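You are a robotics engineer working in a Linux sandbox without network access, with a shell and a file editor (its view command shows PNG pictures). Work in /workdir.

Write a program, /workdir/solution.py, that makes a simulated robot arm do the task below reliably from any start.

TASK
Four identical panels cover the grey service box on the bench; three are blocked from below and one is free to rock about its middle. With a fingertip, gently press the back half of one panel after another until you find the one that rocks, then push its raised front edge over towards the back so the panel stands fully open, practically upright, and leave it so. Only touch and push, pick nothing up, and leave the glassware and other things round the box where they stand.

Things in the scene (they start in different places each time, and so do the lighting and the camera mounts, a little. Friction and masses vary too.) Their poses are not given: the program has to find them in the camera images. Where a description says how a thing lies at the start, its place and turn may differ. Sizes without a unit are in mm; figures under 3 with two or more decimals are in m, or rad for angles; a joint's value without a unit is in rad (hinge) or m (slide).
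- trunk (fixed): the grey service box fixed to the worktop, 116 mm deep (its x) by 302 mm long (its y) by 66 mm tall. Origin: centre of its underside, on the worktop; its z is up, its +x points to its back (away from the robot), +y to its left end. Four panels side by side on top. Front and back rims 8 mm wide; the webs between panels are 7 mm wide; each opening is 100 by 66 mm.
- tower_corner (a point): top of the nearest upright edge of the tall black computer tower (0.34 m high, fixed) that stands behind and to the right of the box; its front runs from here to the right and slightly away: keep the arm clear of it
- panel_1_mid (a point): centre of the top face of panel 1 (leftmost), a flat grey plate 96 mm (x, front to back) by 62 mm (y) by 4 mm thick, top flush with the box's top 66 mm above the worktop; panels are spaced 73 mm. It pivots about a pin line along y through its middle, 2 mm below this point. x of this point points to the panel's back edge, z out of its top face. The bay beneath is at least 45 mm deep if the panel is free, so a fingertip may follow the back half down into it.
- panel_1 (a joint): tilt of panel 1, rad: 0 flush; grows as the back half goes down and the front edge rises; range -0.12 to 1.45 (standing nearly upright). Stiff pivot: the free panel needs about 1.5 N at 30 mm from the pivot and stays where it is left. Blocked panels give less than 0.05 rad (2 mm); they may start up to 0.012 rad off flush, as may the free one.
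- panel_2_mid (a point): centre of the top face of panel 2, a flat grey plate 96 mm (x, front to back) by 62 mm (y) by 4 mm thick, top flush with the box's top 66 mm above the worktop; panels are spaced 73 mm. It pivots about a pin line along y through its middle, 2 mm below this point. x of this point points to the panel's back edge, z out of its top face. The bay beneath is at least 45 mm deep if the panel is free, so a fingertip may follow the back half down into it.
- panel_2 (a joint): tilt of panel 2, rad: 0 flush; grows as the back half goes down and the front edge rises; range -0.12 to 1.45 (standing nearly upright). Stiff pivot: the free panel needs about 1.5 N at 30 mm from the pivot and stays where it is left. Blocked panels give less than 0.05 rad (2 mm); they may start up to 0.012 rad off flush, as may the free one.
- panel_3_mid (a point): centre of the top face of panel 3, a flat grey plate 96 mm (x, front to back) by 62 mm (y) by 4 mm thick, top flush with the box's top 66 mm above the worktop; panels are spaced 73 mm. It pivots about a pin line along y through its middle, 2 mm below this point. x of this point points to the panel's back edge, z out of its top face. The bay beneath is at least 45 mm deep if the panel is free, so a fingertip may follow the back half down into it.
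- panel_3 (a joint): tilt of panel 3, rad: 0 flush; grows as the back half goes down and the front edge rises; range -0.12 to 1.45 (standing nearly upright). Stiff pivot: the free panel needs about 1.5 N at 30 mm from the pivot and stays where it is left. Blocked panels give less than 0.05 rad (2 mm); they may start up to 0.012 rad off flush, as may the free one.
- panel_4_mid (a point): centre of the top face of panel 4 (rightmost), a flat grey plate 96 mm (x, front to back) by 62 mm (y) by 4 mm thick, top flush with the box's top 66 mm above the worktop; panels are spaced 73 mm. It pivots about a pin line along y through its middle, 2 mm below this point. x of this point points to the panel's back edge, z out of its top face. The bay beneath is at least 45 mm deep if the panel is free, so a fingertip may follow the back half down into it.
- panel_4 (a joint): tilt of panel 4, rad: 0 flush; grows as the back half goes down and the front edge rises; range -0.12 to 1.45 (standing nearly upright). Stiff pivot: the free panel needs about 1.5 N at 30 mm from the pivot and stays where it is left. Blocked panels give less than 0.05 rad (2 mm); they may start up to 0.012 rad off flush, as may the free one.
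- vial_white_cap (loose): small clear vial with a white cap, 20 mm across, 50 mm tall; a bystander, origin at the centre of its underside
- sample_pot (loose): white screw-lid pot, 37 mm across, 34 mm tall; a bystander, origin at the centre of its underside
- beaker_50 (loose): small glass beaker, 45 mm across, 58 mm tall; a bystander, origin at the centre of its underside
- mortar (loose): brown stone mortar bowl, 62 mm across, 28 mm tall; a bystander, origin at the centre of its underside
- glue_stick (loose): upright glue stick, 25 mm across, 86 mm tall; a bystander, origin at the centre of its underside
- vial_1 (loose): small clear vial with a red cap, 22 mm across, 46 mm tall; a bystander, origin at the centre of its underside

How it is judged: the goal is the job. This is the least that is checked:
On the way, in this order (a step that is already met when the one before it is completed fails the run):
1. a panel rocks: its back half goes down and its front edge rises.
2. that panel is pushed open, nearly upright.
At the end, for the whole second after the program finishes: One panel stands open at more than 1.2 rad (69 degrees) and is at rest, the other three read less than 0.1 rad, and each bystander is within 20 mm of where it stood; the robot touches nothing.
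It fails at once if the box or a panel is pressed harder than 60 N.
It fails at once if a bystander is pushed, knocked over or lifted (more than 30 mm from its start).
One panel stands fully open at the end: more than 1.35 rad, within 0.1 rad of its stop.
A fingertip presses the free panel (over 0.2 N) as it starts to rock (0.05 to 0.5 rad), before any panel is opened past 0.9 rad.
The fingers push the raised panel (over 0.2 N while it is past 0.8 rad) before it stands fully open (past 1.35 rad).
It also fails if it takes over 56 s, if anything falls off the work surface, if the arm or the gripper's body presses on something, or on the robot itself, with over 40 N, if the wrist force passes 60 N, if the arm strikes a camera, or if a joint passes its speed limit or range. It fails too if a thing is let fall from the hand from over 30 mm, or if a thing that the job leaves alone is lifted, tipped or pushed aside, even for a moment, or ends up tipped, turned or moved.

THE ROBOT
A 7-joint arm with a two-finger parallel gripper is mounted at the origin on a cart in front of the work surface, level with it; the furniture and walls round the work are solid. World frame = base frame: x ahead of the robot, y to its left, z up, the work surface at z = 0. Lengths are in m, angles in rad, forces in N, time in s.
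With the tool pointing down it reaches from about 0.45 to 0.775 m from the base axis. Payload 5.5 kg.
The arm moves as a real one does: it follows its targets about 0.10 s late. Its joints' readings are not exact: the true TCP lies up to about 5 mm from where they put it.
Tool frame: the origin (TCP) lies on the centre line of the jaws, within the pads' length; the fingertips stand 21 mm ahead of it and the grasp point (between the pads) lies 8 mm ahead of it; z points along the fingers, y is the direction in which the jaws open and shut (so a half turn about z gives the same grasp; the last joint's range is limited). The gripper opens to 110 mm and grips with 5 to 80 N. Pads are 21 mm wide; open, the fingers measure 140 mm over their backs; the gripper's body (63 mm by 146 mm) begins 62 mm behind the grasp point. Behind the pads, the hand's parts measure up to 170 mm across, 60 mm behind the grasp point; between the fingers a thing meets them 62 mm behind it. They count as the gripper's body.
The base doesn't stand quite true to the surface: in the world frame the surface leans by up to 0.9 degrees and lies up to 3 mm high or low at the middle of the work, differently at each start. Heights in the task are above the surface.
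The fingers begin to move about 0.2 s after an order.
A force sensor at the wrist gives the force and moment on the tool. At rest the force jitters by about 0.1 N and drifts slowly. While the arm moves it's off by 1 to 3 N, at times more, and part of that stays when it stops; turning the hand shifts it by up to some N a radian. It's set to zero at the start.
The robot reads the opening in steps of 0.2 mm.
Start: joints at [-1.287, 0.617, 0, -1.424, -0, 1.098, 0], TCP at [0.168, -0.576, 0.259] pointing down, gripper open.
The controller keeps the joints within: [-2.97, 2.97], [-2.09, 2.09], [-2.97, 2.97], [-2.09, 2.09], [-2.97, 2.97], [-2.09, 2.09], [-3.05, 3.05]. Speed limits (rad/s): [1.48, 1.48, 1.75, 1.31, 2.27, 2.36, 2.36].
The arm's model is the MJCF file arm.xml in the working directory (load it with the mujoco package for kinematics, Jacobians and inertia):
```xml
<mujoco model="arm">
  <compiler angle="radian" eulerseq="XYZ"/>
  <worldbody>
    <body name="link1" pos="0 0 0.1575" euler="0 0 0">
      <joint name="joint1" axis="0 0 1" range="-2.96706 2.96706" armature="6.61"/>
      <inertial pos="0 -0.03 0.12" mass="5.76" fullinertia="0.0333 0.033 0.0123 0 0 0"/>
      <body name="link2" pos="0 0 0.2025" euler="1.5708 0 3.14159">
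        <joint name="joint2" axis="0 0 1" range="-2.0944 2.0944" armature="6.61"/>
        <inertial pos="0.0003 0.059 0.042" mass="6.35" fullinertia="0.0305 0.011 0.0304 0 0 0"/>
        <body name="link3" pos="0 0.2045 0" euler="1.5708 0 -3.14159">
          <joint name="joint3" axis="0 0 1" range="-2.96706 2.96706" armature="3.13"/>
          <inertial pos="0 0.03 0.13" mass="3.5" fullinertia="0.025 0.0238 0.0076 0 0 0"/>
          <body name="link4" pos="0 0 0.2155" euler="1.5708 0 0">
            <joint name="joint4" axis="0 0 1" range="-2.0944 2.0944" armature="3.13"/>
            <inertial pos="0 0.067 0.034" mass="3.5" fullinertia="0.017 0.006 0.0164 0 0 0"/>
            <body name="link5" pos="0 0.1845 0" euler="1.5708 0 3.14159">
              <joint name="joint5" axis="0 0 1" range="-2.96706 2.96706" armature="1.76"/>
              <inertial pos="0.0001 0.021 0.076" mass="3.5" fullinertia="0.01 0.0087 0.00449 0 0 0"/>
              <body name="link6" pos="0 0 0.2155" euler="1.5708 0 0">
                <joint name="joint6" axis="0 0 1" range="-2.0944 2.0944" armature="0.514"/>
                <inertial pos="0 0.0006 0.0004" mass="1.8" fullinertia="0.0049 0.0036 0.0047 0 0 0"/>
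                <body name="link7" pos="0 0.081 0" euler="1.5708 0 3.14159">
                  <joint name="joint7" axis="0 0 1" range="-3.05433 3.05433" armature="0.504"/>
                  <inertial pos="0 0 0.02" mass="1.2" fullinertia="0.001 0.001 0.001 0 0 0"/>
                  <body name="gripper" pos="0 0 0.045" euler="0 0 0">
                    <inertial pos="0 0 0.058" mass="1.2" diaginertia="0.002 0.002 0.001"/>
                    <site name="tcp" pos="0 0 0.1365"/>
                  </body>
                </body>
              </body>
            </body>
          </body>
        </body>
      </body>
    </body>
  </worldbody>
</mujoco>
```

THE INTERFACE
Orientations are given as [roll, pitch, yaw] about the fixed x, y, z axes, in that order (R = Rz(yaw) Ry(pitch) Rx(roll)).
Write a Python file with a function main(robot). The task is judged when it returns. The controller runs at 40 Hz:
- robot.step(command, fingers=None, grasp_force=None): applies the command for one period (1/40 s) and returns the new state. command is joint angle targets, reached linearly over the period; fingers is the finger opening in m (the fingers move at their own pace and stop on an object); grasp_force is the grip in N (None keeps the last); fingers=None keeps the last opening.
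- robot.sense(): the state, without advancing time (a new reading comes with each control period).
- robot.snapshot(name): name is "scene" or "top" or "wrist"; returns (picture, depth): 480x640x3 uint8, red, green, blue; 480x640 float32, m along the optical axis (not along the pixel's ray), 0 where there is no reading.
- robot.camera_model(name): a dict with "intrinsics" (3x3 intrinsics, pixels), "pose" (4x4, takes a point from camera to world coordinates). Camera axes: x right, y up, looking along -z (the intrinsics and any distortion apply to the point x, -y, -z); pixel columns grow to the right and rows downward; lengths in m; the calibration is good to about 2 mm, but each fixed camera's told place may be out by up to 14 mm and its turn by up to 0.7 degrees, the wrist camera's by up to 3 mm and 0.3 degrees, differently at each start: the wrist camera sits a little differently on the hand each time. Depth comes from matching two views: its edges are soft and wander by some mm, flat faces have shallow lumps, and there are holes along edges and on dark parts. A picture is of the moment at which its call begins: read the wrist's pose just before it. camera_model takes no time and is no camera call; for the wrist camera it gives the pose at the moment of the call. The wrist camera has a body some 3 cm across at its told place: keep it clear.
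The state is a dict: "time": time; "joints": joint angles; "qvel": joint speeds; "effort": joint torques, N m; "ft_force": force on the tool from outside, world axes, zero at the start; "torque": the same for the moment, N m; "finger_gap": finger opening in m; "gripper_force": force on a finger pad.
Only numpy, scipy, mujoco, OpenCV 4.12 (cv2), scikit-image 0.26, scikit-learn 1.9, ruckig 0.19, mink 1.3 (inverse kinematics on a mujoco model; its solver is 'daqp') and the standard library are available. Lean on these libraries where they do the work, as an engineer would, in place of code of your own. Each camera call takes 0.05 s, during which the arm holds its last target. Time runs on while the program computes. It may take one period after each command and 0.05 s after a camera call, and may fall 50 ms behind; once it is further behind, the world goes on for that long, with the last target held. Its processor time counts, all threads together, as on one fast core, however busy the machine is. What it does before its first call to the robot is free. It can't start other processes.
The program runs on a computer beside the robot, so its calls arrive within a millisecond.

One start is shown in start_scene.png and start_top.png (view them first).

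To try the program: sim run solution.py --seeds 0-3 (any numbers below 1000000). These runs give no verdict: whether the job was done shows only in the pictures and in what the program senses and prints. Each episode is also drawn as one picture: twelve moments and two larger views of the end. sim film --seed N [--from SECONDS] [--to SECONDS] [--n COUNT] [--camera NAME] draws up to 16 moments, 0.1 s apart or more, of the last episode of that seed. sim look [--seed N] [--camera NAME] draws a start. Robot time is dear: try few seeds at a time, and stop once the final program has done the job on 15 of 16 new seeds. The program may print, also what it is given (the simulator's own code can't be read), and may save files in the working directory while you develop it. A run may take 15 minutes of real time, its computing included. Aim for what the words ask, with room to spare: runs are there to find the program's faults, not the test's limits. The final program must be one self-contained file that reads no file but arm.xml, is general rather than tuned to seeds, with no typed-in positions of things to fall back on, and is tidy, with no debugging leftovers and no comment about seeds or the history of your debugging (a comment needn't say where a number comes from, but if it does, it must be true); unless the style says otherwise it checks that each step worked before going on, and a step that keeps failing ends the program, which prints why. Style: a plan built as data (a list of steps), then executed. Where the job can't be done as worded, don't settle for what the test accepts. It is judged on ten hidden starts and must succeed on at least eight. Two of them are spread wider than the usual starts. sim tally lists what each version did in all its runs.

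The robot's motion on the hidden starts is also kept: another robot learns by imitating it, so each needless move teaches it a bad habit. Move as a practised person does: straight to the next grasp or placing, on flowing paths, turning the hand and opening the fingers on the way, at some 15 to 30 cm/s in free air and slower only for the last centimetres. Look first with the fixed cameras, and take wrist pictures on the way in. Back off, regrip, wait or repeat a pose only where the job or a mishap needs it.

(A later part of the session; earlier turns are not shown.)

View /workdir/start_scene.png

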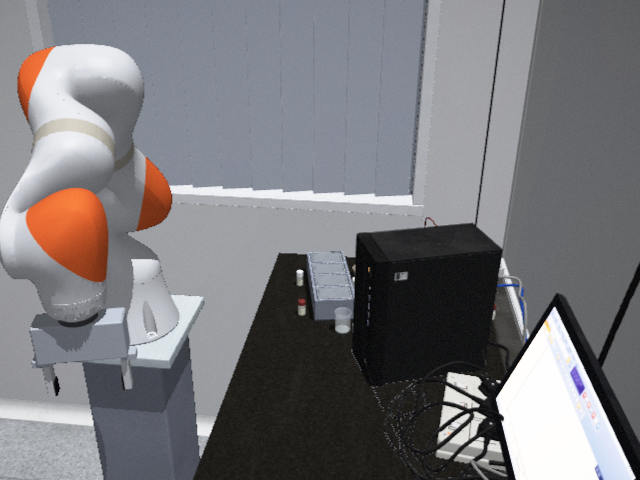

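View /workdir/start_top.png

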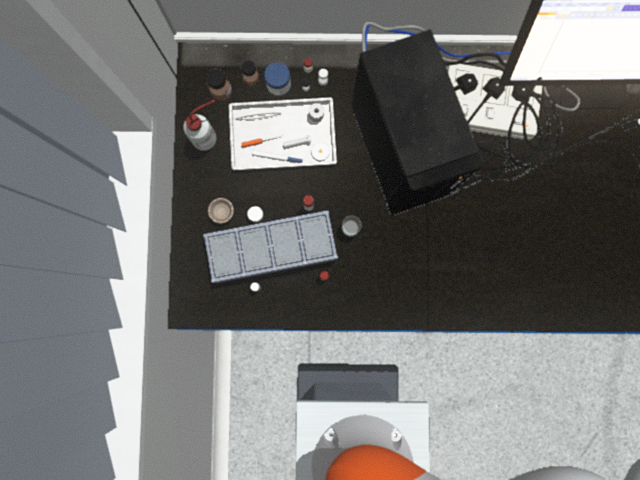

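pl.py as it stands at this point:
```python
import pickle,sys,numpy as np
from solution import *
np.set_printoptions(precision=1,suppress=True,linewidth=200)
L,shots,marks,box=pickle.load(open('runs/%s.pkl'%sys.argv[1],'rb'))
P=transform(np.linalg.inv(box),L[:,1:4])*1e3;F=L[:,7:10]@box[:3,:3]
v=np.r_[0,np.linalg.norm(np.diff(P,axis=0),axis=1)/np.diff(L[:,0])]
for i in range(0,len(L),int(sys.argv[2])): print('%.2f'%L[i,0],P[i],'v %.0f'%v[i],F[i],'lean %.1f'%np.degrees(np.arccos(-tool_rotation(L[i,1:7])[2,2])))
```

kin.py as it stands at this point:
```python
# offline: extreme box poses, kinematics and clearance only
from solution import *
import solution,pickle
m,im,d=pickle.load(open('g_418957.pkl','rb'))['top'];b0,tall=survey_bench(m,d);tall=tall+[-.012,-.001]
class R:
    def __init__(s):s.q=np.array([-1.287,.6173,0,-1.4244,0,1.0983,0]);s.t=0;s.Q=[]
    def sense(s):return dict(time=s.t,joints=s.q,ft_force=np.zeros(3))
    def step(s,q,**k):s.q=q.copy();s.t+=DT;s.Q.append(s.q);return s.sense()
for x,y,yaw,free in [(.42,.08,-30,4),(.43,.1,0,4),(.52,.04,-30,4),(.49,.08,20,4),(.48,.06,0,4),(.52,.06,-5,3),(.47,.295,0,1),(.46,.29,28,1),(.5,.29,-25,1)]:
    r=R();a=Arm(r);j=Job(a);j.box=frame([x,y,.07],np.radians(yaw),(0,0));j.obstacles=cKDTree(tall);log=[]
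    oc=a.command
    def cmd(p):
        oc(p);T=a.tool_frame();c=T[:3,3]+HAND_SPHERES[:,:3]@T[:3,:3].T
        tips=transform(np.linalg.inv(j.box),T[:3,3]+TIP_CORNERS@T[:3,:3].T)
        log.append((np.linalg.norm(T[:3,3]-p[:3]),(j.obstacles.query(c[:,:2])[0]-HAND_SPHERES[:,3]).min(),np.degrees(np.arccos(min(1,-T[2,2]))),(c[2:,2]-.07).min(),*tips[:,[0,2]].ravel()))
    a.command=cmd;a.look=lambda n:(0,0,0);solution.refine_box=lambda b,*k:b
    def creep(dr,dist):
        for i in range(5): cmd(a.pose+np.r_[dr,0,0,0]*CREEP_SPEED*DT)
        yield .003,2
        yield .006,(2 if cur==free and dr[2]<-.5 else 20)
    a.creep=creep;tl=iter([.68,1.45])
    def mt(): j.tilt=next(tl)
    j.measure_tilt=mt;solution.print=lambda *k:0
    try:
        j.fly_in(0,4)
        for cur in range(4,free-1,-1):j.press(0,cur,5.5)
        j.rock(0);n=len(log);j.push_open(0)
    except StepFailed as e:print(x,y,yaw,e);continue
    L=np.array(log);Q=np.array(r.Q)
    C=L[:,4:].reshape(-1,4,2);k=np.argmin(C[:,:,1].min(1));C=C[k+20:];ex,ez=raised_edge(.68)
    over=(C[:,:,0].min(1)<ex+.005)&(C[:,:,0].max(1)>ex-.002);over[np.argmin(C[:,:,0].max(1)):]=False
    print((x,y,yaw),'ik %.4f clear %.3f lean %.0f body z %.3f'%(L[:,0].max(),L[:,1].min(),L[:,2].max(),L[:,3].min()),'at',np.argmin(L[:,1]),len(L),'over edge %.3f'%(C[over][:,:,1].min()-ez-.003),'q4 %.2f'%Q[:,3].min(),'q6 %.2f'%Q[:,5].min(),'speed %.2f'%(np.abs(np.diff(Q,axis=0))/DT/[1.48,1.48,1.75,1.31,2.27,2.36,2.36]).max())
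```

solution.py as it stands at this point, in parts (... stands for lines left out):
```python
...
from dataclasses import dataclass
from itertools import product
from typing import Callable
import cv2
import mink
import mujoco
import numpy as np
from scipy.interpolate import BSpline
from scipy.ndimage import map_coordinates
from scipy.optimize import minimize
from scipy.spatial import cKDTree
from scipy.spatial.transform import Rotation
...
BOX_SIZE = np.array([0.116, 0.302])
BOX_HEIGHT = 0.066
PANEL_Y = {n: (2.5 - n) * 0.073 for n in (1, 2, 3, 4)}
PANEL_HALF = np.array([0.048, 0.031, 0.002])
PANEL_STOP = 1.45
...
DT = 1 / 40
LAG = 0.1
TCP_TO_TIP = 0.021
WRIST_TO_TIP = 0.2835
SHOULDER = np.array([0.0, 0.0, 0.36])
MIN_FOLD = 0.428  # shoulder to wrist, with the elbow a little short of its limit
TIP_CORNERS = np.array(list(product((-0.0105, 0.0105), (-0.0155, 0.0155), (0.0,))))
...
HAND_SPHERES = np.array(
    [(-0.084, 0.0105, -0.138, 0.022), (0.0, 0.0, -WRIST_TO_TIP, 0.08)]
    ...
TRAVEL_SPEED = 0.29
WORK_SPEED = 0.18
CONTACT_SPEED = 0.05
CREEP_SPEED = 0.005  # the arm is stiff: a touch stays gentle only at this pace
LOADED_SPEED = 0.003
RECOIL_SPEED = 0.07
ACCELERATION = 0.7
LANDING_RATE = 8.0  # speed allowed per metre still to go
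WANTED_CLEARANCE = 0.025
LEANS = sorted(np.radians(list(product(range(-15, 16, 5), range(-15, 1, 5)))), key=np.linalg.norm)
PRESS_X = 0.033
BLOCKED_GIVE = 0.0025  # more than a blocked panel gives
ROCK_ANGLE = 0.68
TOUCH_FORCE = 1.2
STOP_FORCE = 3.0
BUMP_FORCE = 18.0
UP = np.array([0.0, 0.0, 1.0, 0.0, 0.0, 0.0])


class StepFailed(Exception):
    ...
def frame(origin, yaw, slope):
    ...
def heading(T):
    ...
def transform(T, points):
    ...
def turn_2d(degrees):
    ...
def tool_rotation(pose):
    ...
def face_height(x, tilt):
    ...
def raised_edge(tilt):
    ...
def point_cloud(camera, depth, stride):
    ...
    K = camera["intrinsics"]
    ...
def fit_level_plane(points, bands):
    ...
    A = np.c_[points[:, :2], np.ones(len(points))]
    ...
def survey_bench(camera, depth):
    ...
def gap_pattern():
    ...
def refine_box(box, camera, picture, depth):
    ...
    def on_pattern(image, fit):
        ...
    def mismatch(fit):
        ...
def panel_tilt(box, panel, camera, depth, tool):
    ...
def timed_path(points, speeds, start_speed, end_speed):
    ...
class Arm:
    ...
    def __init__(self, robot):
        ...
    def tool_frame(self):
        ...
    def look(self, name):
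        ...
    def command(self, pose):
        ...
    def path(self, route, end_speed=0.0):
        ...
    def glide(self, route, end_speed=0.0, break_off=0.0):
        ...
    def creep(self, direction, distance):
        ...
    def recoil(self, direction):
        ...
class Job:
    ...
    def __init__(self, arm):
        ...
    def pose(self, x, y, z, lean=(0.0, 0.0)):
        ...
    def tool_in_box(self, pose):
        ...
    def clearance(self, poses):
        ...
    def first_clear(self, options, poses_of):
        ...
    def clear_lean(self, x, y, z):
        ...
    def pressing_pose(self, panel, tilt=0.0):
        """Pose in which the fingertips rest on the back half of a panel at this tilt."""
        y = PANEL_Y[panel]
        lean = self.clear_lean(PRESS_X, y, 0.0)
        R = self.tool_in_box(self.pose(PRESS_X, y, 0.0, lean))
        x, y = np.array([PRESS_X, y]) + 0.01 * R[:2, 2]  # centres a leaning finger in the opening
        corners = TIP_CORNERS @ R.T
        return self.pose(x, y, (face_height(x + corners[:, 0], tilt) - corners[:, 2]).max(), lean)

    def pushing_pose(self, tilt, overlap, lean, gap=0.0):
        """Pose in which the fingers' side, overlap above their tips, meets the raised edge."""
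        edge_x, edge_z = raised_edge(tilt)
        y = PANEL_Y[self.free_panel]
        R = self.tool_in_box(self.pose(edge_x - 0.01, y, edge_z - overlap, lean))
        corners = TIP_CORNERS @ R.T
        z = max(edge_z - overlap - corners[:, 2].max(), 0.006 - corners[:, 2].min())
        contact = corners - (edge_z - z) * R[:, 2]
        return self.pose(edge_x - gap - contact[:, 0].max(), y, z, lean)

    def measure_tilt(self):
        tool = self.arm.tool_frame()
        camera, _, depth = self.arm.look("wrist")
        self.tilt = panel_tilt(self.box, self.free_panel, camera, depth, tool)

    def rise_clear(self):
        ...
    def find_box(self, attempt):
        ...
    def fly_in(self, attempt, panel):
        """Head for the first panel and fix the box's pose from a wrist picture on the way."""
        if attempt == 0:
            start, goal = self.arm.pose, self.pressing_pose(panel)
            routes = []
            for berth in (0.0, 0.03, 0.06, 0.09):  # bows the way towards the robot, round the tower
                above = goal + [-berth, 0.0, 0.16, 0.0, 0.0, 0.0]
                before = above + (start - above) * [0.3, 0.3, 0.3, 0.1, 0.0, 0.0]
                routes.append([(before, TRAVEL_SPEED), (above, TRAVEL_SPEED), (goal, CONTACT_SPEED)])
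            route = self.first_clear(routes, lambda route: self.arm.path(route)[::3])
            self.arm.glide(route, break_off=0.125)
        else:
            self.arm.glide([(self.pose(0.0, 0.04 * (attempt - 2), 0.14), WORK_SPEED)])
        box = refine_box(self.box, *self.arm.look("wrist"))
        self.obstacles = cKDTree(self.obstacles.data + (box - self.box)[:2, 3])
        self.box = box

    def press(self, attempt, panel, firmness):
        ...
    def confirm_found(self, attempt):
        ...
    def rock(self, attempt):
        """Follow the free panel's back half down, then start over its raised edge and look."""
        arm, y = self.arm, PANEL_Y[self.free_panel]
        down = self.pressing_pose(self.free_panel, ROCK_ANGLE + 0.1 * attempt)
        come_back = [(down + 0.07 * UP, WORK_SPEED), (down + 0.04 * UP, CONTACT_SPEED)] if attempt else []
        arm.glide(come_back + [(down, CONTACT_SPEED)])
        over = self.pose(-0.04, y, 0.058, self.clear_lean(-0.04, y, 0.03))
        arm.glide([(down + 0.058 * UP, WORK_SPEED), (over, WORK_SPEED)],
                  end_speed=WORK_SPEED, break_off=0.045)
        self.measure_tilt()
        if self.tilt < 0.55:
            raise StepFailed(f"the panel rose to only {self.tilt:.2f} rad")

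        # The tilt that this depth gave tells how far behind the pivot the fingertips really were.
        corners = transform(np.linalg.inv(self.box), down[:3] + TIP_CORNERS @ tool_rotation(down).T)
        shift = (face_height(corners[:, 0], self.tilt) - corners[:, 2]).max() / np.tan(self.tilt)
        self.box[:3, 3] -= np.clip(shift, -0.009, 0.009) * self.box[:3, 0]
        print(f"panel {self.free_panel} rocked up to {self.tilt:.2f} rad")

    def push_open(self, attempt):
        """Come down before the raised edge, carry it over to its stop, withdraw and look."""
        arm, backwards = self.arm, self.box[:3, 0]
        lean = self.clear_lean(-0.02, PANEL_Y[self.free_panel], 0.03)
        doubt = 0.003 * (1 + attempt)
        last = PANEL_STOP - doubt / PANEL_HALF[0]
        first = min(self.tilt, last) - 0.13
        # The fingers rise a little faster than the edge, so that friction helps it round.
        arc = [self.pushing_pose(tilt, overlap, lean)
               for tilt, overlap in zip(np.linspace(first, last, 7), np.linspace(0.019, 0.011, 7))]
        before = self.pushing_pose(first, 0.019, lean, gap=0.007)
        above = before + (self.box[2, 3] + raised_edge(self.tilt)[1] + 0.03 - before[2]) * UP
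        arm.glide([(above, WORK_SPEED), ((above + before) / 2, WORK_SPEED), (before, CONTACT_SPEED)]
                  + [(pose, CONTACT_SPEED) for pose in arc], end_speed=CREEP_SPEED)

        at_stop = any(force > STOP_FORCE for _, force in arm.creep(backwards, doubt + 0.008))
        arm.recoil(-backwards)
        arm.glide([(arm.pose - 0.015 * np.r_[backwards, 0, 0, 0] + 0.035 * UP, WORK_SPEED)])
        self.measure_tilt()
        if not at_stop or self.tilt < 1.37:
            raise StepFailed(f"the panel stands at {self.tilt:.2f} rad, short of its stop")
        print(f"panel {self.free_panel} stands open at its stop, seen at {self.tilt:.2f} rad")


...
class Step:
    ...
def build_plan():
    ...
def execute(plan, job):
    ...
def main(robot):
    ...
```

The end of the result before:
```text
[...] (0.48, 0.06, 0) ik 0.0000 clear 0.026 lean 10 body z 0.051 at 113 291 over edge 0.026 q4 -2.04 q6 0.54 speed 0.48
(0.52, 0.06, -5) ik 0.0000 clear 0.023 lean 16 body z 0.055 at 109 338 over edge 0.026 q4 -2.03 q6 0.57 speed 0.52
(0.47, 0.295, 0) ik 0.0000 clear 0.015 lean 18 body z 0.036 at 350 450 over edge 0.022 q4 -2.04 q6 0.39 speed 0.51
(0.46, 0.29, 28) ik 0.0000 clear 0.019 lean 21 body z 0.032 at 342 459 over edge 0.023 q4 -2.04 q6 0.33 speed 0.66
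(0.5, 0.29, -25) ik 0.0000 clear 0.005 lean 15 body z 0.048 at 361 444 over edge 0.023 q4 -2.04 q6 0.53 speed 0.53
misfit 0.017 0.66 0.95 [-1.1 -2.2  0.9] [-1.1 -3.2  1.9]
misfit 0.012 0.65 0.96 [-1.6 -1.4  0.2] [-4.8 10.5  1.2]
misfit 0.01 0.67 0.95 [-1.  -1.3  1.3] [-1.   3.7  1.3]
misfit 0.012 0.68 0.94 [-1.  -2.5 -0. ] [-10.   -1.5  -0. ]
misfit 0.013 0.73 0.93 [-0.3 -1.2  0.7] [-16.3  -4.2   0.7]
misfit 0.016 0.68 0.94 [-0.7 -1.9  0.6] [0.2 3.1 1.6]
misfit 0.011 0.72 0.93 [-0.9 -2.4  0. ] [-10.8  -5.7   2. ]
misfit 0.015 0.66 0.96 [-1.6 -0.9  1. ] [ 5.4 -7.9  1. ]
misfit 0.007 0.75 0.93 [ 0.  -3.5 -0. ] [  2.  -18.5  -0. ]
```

```bash
cd /workdir; (cat solution.py dbg_tail.py; echo "MIN_FOLD=0.54") > st1.py
(cat solution.py dbg_tail.py; echo "Job.clear_lean=lambda s,*a: np.radians([15.,-15.])") > st2.py
(cat solution.py dbg_tail.py; cat <<'E'
_rb=refine_box;_n=[0,0]
def refine_box(*a):
    _n[0]+=1
    if _n[0]==1: raise StepFailed('injected')
    return _rb(*a)
ROCK_ANGLE=0.42
_pt=panel_tilt
def panel_tilt(*a):
    t=_pt(*a)
    if t>1.3 and not _n[1]:
        _n[1]=1;return 1.35
    return t
E
) > st3.py
sim run st1.py --seeds 5; sim run st2.py --seeds 7; sim run st3.py --seeds 5
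```

```text
seed 5: ran (15.72 s)
  peaks (forces smoothed over 0.04 s; joint_speed as a share of its limit): {'wrist_N': 24.44, 'joint_speed': 0.36}
  printed:
    fly in and look: there is no room for the hand beside the box
    panel 4 gives way
    panel 4 rocked up to 0.64 rad
    push the panel open: the hand met 22 N where the way should be easy
    push the panel open: the hand met 22 N where the way should be easy
    push the panel open: the hand met 25 N where the way should be easy
    giving up: 'push the panel open' failed 3 time(s)
    key 389633 box [0.452 0.267 0.069] 11.5 leans [0. 0.] gaps [(5.28, 0.075), (10.03, 0.075)]
     t 6.7 touch 7.5 end 10.0 peak 3.7 [1.8 1.8 1.8 2.1 2.1 1.9 2.  2.  1.9 1.7 2.  1.8]
seed 5 drawn, picture: /workdir/pics/film_16_5.png
1 run
seed 7: ran (16.5 s)
  peaks (forces smoothed over 0.04 s; joint_speed as a share of its limit): {'wrist_N': 5.89, 'joint_speed': 0.52}
  printed:
    panel 4 is blocked
    panel 3 is blocked
    panel 2 is blocked
    panel 1 gives way
    panel 1 rocked up to 0.81 rad
    panel 1 stands open at its stop, seen at 1.45 rad
    done
    key 397161 box [0.467 0.14  0.07 ] 1.6 leans [15. 15.] gaps [(2.67, 0.075), (12.22, 0.075)]
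     t 3.7 touch 7.8 end 8.5 peak 7.2 [0.8 1.6 2.3 2.1 2.5 2.2 2.3 2.9 3.7 4.5 5.4 6.5]
     t 6.6 touch 1.4 end 2.4 peak 6.5 [2.2 1.9 2.  2.  2.  2.1 2.1 2.5 3.3 4.2 5.1 6.1]
     t 8.3 touch 1.8 end 2.6 peak 6.2 [1.9 2.5 2.4 2.3 2.2 2.6 2.5 2.4 3.2 4.1 4.9 5.9]
     t 10.0 touch 1.5 end 4.1 peak 4.5 [2.5 2.5 2.3 2.4 2.5 2.5 2.6 2.5 2.8 2.6 2.7 2.5]
     t 14.0 touch 1.8 end 1.8 peak 3.7 [0.3 0.7 0.3 0.5 0.5 0.7 0.3 0.4 0.4 0.7 2.2 3.1]
seed 7 drawn, picture: /workdir/pics/film_17_7.png
1 run
seed 5: ran (21.4 s)
  peaks (forces smoothed over 0.04 s; joint_speed as a share of its limit): {'wrist_N': 14.6, 'joint_speed': 0.49}
  printed:
    fly in and look: injected
    panel 4 gives way
    rock the free panel up: the panel rose to only 0.37 rad
    rock the free panel up: the panel rose to only 0.47 rad
    panel 4 rocked up to 0.56 rad
    push the panel open: the panel stands at 1.35 rad, short of its stop
    panel 4 stands open at its stop, seen at 1.46 rad
    done
    key 389633 box [0.451 0.267 0.069] 11.6 leans [0. 0.] gaps [(3.08, 0.075), (4.15, 0.075), (8.68, 0.075), (11.07, 0.075), (13.53, 0.075), (16.9, 0.075)]
     t 5.5 touch 7.0 end 9.6 peak 3.4 [2.  2.2 2.1 2.  1.9 2.1 2.3 2.4 2.1 1.9 2.2 2.2]
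     t 15.5 touch 3.0 end 3.1 peak 3.6 [0.6 0.4 0.6 0.5 0.5 0.4 0.5 0.4 0.6 0.6 2.  3. ]
     t 18.1 touch 5.8 end 6.0 peak 4.4 [0.1 0.  0.2 0.1 0.2 0.2 0.2 0.4 1.3 2.3 3.  3.9]
seed 5 drawn, picture: /workdir/pics/film_18_5.png
1 run
```

```bash
cd /workdir; python pl.py 389633 1 | awk '$1>13.9 && $1<15.6'
```

View /workdir/pics/film_16_5.png

```text
13.93 [ -52.6 -109.2   52.6] v 132 [-1.1 -0.4  1.8] lean 0.0
13.95 [ -55.1 -109.2   50.6] v 131 [-1.  -0.8  1.5] lean 0.0
13.97 [ -57.2 -109.2   48.3] v 121 [-1.2 -0.6  1.1] lean 0.1
14.00 [ -58.8 -109.2   46. ] v 115 [-1.4 -0.6  1.5] lean 0.1
14.03 [ -60.1 -109.2   43.4] v 115 [-1.7 -0.7  0.7] lean 0.1
14.05 [ -61.  -109.2   40.5] v 122 [-1.7 -0.9  0.4] lean 0.1
14.07 [ -61.6 -109.2   37.1] v 138 [-2.1 -0.6  0.8] lean 0.2
14.10 [ -61.8 -109.3   33.2] v 155 [-2.3  0.1  1.2] lean 0.2
14.12 [ -61.9 -109.3   29.1] v 162 [-2.2 -0.1  1.7] lean 0.2
14.15 [ -61.9 -109.3   25.4] v 151 [-1.9 -0.5  1.6] lean 0.2
14.18 [ -61.9 -109.4   21.9] v 138 [-1.3  0.2  0.7] lean 0.2
14.20 [ -61.8 -109.4   18.8] v 124 [-0.6 -0.3 -0.3] lean 0.2
14.22 [ -61.7 -109.4   16.1] v 110 [-0.5 -0.  -0.3] lean 0.2
14.25 [ -61.5 -109.4   13.7] v 97 [-0.2 -0.9 -1.1] lean 0.2
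14.28 [ -61.2 -109.5   11.6] v 85 [-0.4 -0.9 -1.2] lean 0.2
14.30 [ -60.7 -109.5    9.8] v 75 [-0.5 -0.6 -1.2] lean 0.2
14.32 [ -60.  -109.5    8.3] v 65 [-0.6 -0.8 -0.9] lean 0.1
14.35 [ -59.2 -109.5    7.2] v 55 [-0.8 -0.8 -1.6] lean 0.1
14.38 [ -58.1 -109.5    6.5] v 50 [-0.9 -0.9 -1.5] lean 0.1
14.40 [ -56.9 -109.5    6.3] v 51 [-0.7 -0.9 -0.9] lean 0.1
14.43 [ -55.6 -109.5    6.2] v 50 [-0.6 -0.8 -1.2] lean 0.1
14.45 [ -54.4 -109.5    6.2] v 50 [-0.9 -0.6 -1.2] lean 0.1
14.47 [ -53.1 -109.5    6.4] v 50 [-0.8 -0.9 -1. ] lean 0.0
14.50 [ -52.  -109.5    6.9] v 50 [-0.7 -0.8 -0.8] lean 0.0
14.53 [ -51.  -109.5    7.7] v 50 [-0.5 -0.6 -0.6] lean 0.0
14.55 [ -50.2 -109.5    8.6] v 50 [-0.4 -0.8 -0.6] lean 0.0
14.57 [ -49.4 -109.5    9.5] v 50 [ 0.  -0.9 -0.6] lean 0.0
14.60 [ -48.6 -109.5   10.5] v 50 [-4.5 -0.8  0.9] lean 0.0
14.62 [ -47.9 -109.5   11.5] v 50 [-9.  -0.5  3.8] lean 0.0
14.65 [ -47.1 -109.5   12.5] v 50 [-10.9  -0.6   5.4] lean 0.0
14.68 [ -46.4 -109.5   13.5] v 50 [-12.6  -0.9   6.5] lean 0.0
14.70 [ -45.6 -109.5   14.5] v 50 [-13.1  -0.9   7.1] lean 0.0
14.72 [ -44.8 -109.5   15.5] v 50 [-13.   -0.8   8.3] lean 0.0
14.75 [ -44.  -109.5   16.5] v 50 [-13.   -1.1   8.4] lean 0.0
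14.78 [ -43.2 -109.5   17.4] v 50 [-12.6  -1.5   8.3] lean 0.0
14.80 [ -42.4 -109.5   18.3] v 50 [-11.9  -1.8   8.2] lean 0.0
14.82 [ -41.5 -109.5   19.3] v 50 [-10.1  -1.6   6.1] lean 0.0
14.85 [ -40.7 -109.5   20.2] v 50 [-7.1 -1.6  4.9] lean 0.0
14.88 [ -39.8 -109.5   21.1] v 50 [-5.8 -1.5  3.8] lean 0.0
14.90 [ -38.9 -109.5   21.9] v 50 [-4.7 -2.   2.3] lean 0.0
14.93 [ -38.  -109.5   22.8] v 50 [-3.4 -2.2  1.6] lean 0.0
14.95 [ -37.  -109.5   23.6] v 50 [-2.3 -1.9  0.2] lean 0.0
14.97 [ -36.1 -109.5   24.4] v 50 [-1.3 -1.4 -0.2] lean 0.0
15.00 [ -35.1 -109.5   25.2] v 50 [-1.1 -0.8 -0.6] lean 0.0
15.03 [ -34.1 -109.5   26. ] v 50 [-1.2 -0.4 -0.4] lean 0.0
15.05 [ -33.1 -109.5   26.7] v 50 [-1.5 -0.4 -0.5] lean 0.0
15.07 [ -32.1 -109.5   27.4] v 50 [-1.4 -0.4 -0.6] lean 0.0
15.10 [ -31.1 -109.5   28.1] v 50 [-1.5 -0.3 -0.8] lean 0.0
15.12 [ -30.  -109.5   28.8] v 50 [-1.6 -0.9 -0.7] lean 0.0
15.15 [ -29.  -109.5   29.5] v 50 [-1.3 -0.6 -0.6] lean 0.0
15.18 [ -27.9 -109.5   30.1] v 50 [-1.5 -0.7 -0.4] lean 0.0
15.20 [ -26.8 -109.5   30.7] v 50 [-2.1 -0.6 -0.7] lean 0.0
15.22 [ -25.7 -109.5   31.3] v 49 [-1.9 -0.8 -0.4] lean 0.0
15.25 [ -24.8 -109.5   31.8] v 41 [-2.1 -0.6 -0.4] lean 0.0
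15.28 [ -24.1 -109.5   32.2] v 33 [-1.5 -1.1 -0.8] lean 0.0
15.30 [ -23.5 -109.5   32.5] v 27 [-1.4 -1.  -0.8] lean 0.0
15.32 [ -23.  -109.5   32.8] v 23 [-0.9 -0.8 -0.8] lean 0.0
15.35 [ -22.6 -109.5   33. ] v 18 [-0.9 -0.8 -0.8] lean 0.0
15.38 [ -22.2 -109.5   33.2] v 15 [-0.9 -0.7 -0.7] lean 0.0
15.40 [ -22.  -109.5   33.3] v 12 [-0.9 -0.9 -0.7] lean 0.0
15.43 [ -21.7 -109.5   33.4] v 10 [-0.7 -0.8 -0.6] lean 0.0
15.45 [ -21.6 -109.5   33.5] v 8 [-1.  -0.8 -0.6] lean 0.0
15.47 [ -21.4 -109.5   33.6] v 7 [-1.4 -0.6 -0.4] lean 0.0
15.50 [ -21.3 -109.5   33.6] v 6 [-1.4 -0.9 -0.5] lean 0.0
15.53 [ -21.2 -109.5   33.6] v 5 [-1.5 -0.5 -0.7] lean 0.0
15.55 [ -21.  -109.5   33.6] v 5 [-1.2 -0.7 -0.6] lean 0.0
15.57 [ -20.9 -109.5   33.6] v 5 [-1.2 -0.6 -0.6] lean 0.0
/workdir/pl.py:7: RuntimeWarning: invalid value encountered in arccos
  for i in range(0,len(L),int(sys.argv[2])): print('%.2f'%L[i,0],P[i],'v %.0f'%v[i],F[i],'lean %.1f'%np.degrees(np.arccos(-tool_rotation(L[i,1:7])[2,2])))
```

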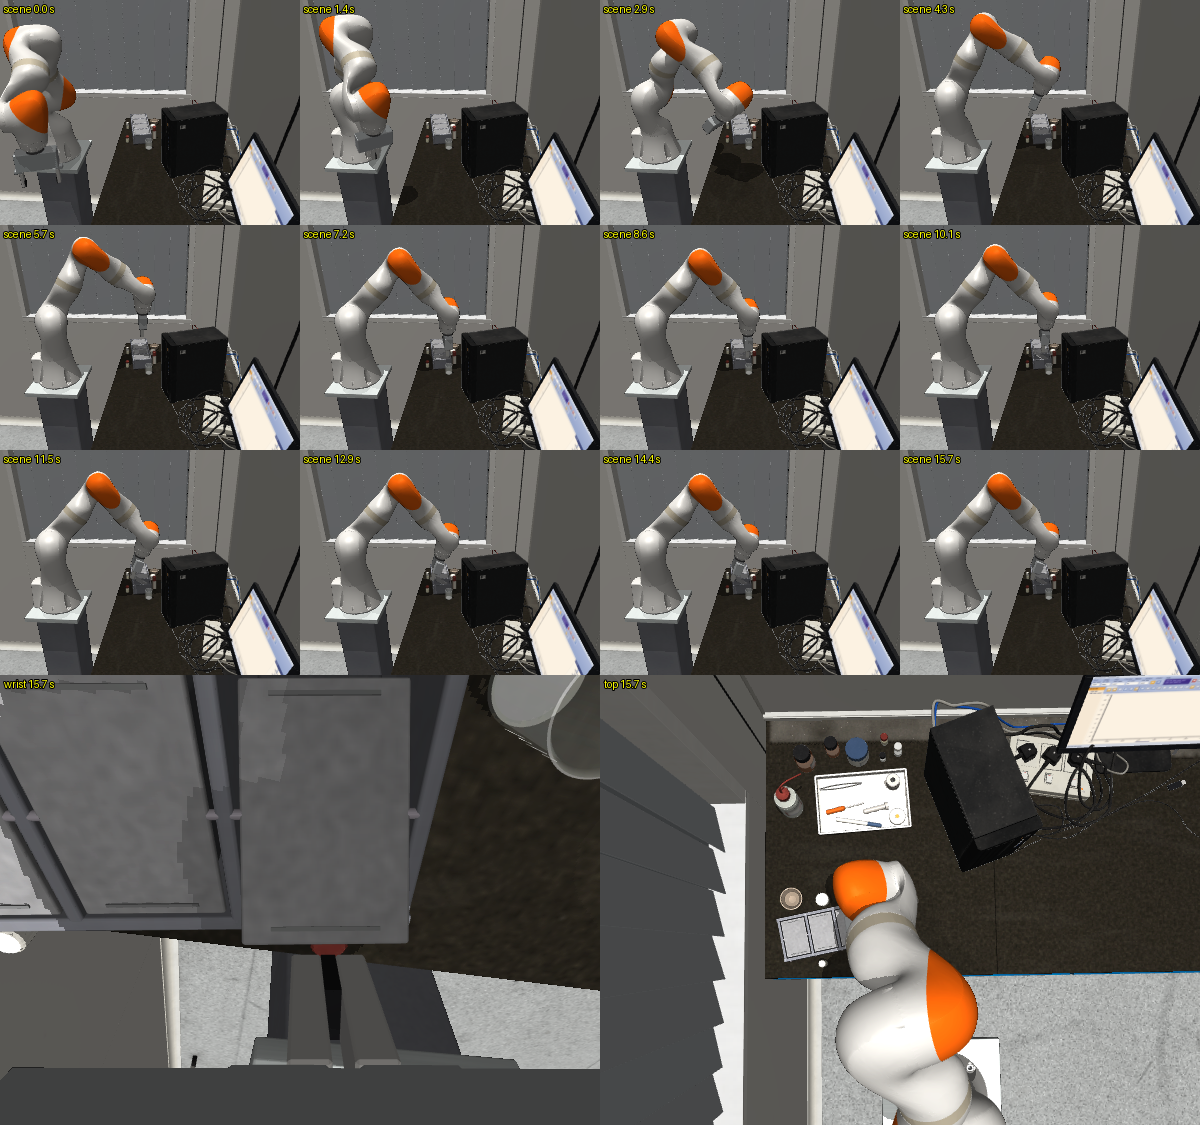

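```bash
cd /workdir; python - <<'E'
s=open('solution.py').read()
def rep(a,b):
    global s
    assert s.count(a)==1,a
    s=s.replace(a,b)
rep("ROCK_ANGLE = 0.68\n","ROCK_ANGLE = 0.78\nPUSHABLE_ANGLE = 0.68  # much lower, friction can lock the raised edge against the fingers\n")
rep('''        x, y = np.array([PRESS_X, y]) + 0.01 * R[:2, 2]  # centres a leaning finger in the opening
''','''        slant = -face_height(PRESS_X, tilt) * R[:2, 2]  # keeps leaning fingers off the opening's rim
        x, y = PRESS_X + min(slant[0], 0.0), y + slant[1] / 2
''')
a=s.index("        corners = TIP_CORNERS @ R.T\n        z = max(");b=s.index("    def measure_tilt")
s=s[:a]+'''        leading = TIP_CORNERS[TIP_CORNERS[:, 0] < 0] @ R.T
        z = edge_z - overlap - leading[:, 2].mean()
        z = max(z, 0.004 - (TIP_CORNERS @ R[2]).min())
        contact = leading + np.outer((edge_z - z - leading[:, 2]) / R[2, 2], R[:, 2])
        return self.pose(edge_x - gap - contact[:, 0].max(), y, z, lean)

'''+s[b:]
rep('''        down = self.pressing_pose(self.free_panel, ROCK_ANGLE + 0.1 * attempt)
''','''        # Fingers that must lean over the edge to reach it need it raised higher.
        overhang = max(0.0, -self.tool_in_box(self.pose(-0.04, y, 0.01))[0, 2])
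        down = self.pressing_pose(self.free_panel, min(ROCK_ANGLE + 0.5 * overhang + 0.1 * attempt, 1.0))
''')
rep("if self.tilt < 0.55:","if self.tilt < PUSHABLE_ANGLE:")
rep('''        arc = [self.pushing_pose(tilt, overlap, lean)
               for tilt, overlap in zip(np.linspace(first, last, 7), np.linspace(0.019, 0.011, 7))]
        before = self.pushing_pose(first, 0.019, lean, gap=0.007)
''','''        overlaps = 0.010 + 0.009 * np.linspace(1, 0, 8) ** 1.7
        arc = [self.pushing_pose(tilt, overlap, lean)
               for tilt, overlap in zip(np.linspace(first, last, 8), overlaps)]
        before = self.pushing_pose(first, overlaps[0], lean, gap=0.007)
''')
rep("rise a little faster than the edge","rise faster than the edge")
a=s.index("        if attempt == 0:\n            start, goal");b=s.index("        box = refine_box(self.box")
s=s[:a]+'''        if attempt == 0:
            goal, descent, break_off = self.pressing_pose(panel), 0.16, 0.125
        else:  # stop over the box for a fuller view
            goal, descent, break_off = self.pose(0.0, 0.04 * (attempt - 2), 0.14), 0.02, 0.0
        routes = []
        for berth in (0.0, 0.03, 0.06, 0.09):  # bows the way towards the robot, round the tower
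            above = goal + [-berth, 0.0, descent, 0.0, 0.0, 0.0]
            before = above + (self.arm.pose - above) * [0.3, 0.3, 0.3, 0.1, 0.0, 0.0]
            routes.append([(before, TRAVEL_SPEED), (above, TRAVEL_SPEED), (goal, CONTACT_SPEED)])
        self.arm.glide(self.first_clear(routes, lambda route: self.arm.path(route)[::3]),
                       break_off=break_off)
'''+s[b:]
open('solution.py','w').write(s)
E
sed -i 's/iter(\[.68,1.45\])/iter([.9,1.45])/; s/raised_edge(.68)/raised_edge(.9)/' kin.py; python kin.py
cat >> dbg_tail.py <<'E'
        if len(marks) and abs(marks[-1][1][2])<.5:
            k=(L[:,0]>marks[-1][0]-1.3)&(L[:,0]<marks[-1][0]);k2=(L[:,0]>marks[-2][0]+1)&(L[:,0]<marks[-1][0]-1.3)
            print(' push peak %.1f rock peak %.1f'%(np.linalg.norm(L[k,7:10],axis=1).max(),np.linalg.norm(L[k2,7:10],axis=1).max()),'lean %.0f'%max(np.degrees(np.arccos(min(1,-tool_rotation(p)[2,2]))) for p in L[k,1:7]))
E
(cat solution.py dbg_tail.py; echo "
_p=Job.press
def press(s,*a):
    global MIN_FOLD
    _p(s,*a)
_c=Arm.command
def _cmd(s,p):
    global MIN_FOLD
    MIN_FOLD=0.428+0.112*np.clip((s.state['time']-2.2)/1.2,0,1)
    _c(s,p)
Arm.command=_cmd") > st1.py
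(cat solution.py dbg_tail.py; echo "ROCK_ANGLE=0.68;PUSHABLE_ANGLE=.5") > st2.py
sim run st1.py --seeds 5; sim run st2.py --seeds 5
```

```text
(0.42, 0.08, -30) ik 0.0000 clear 0.089 lean 28 body z 0.050 at 126 288 over edge 0.011 q4 -2.04 q6 0.58 speed 0.53
(0.43, 0.1, 0) ik 0.0000 clear 0.056 lean 10 body z 0.055 at 99 294 over edge 0.011 q4 -2.04 q6 0.51 speed 0.48
(0.52, 0.04, -30) ik 0.0000 clear 0.025 lean 7 body z 0.050 at 159 283 over edge 0.012 q4 -2.04 q6 0.41 speed 0.47
(0.49, 0.08, 20) ik 0.0000 clear 0.017 lean 21 body z 0.033 at 173 298 over edge 0.011 q4 -2.04 q6 0.23 speed 0.79
(0.48, 0.06, 0) ik 0.0000 clear 0.026 lean 10 body z 0.047 at 165 289 over edge 0.012 q4 -2.02 q6 0.55 speed 0.48
(0.52, 0.06, -5) ik 0.0000 clear 0.025 lean 16 body z 0.052 at 161 337 over edge 0.012 q4 -2.03 q6 0.60 speed 0.52
(0.47, 0.295, 0) ik 0.0000 clear 0.015 lean 18 body z 0.033 at 352 451 over edge 0.010 q4 -2.04 q6 0.39 speed 0.51
(0.46, 0.29, 28) ik 0.0000 clear 0.018 lean 21 body z 0.030 at 341 457 over edge 0.011 q4 -2.04 q6 0.33 speed 0.68
(0.5, 0.29, -25) ik 0.0000 clear 0.009 lean 15 body z 0.044 at 362 447 over edge 0.010 q4 -2.04 q6 0.55 speed 0.53
seed 5: ran (12.07 s)
  peaks (forces smoothed over 0.04 s; joint_speed as a share of its limit): {'wrist_N': 4.59, 'joint_speed': 0.49}
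  printed:
    panel 4 gives way
    panel 4 rocked up to 0.92 rad
    panel 4 stands open at its stop, seen at 1.45 rad
    done
    key 389633 box [0.451 0.267 0.068] 11.6 leans [0. 0.] gaps [(3.08, 0.075), (7.65, 0.075)]
     t 4.1 touch 7.0 end 9.6 peak 3.7 [1.8 1.9 1.7 1.7 1.9 2.  1.8 1.8 1.9 1.8 1.8 1.8]
     t 9.5 touch 2.0 end 2.2 peak 4.1 [0.3 0.1 0.3 0.2 0.3 0.3 0.1 0.2 0.9 2.1 3.  3.4]
     push peak 2.1 rock peak 4.0 lean 20
seed 5 drawn, picture: /workdir/pics/film_19_5.png
1 run
seed 5: ran (12.05 s)
  peaks (forces smoothed over 0.04 s; joint_speed as a share of its limit): {'wrist_N': 4.64, 'joint_speed': 0.49}
  printed:
    panel 4 gives way
    panel 4 rocked up to 0.66 rad
    panel 4 stands open at its stop, seen at 1.46 rad
    done
    key 389633 box [0.451 0.267 0.069] 11.6 leans [0. 0.] gaps [(3.08, 0.075), (7.28, 0.075)]
     t 4.1 touch 6.3 end 8.8 peak 3.4 [1.7 2.  1.9 2.  2.1 1.8 1.9 2.  1.7 1.8 2.  1.9]
     t 9.3 touch 2.9 end 3.0 peak 3.8 [0.8 0.8 0.5 0.7 0.6 0.6 0.6 0.4 0.4 1.3 2.8 3.7]
     push peak 2.1 rock peak 3.8 lean 0
seed 5 drawn, picture: /workdir/pics/film_20_5.png
1 run
```

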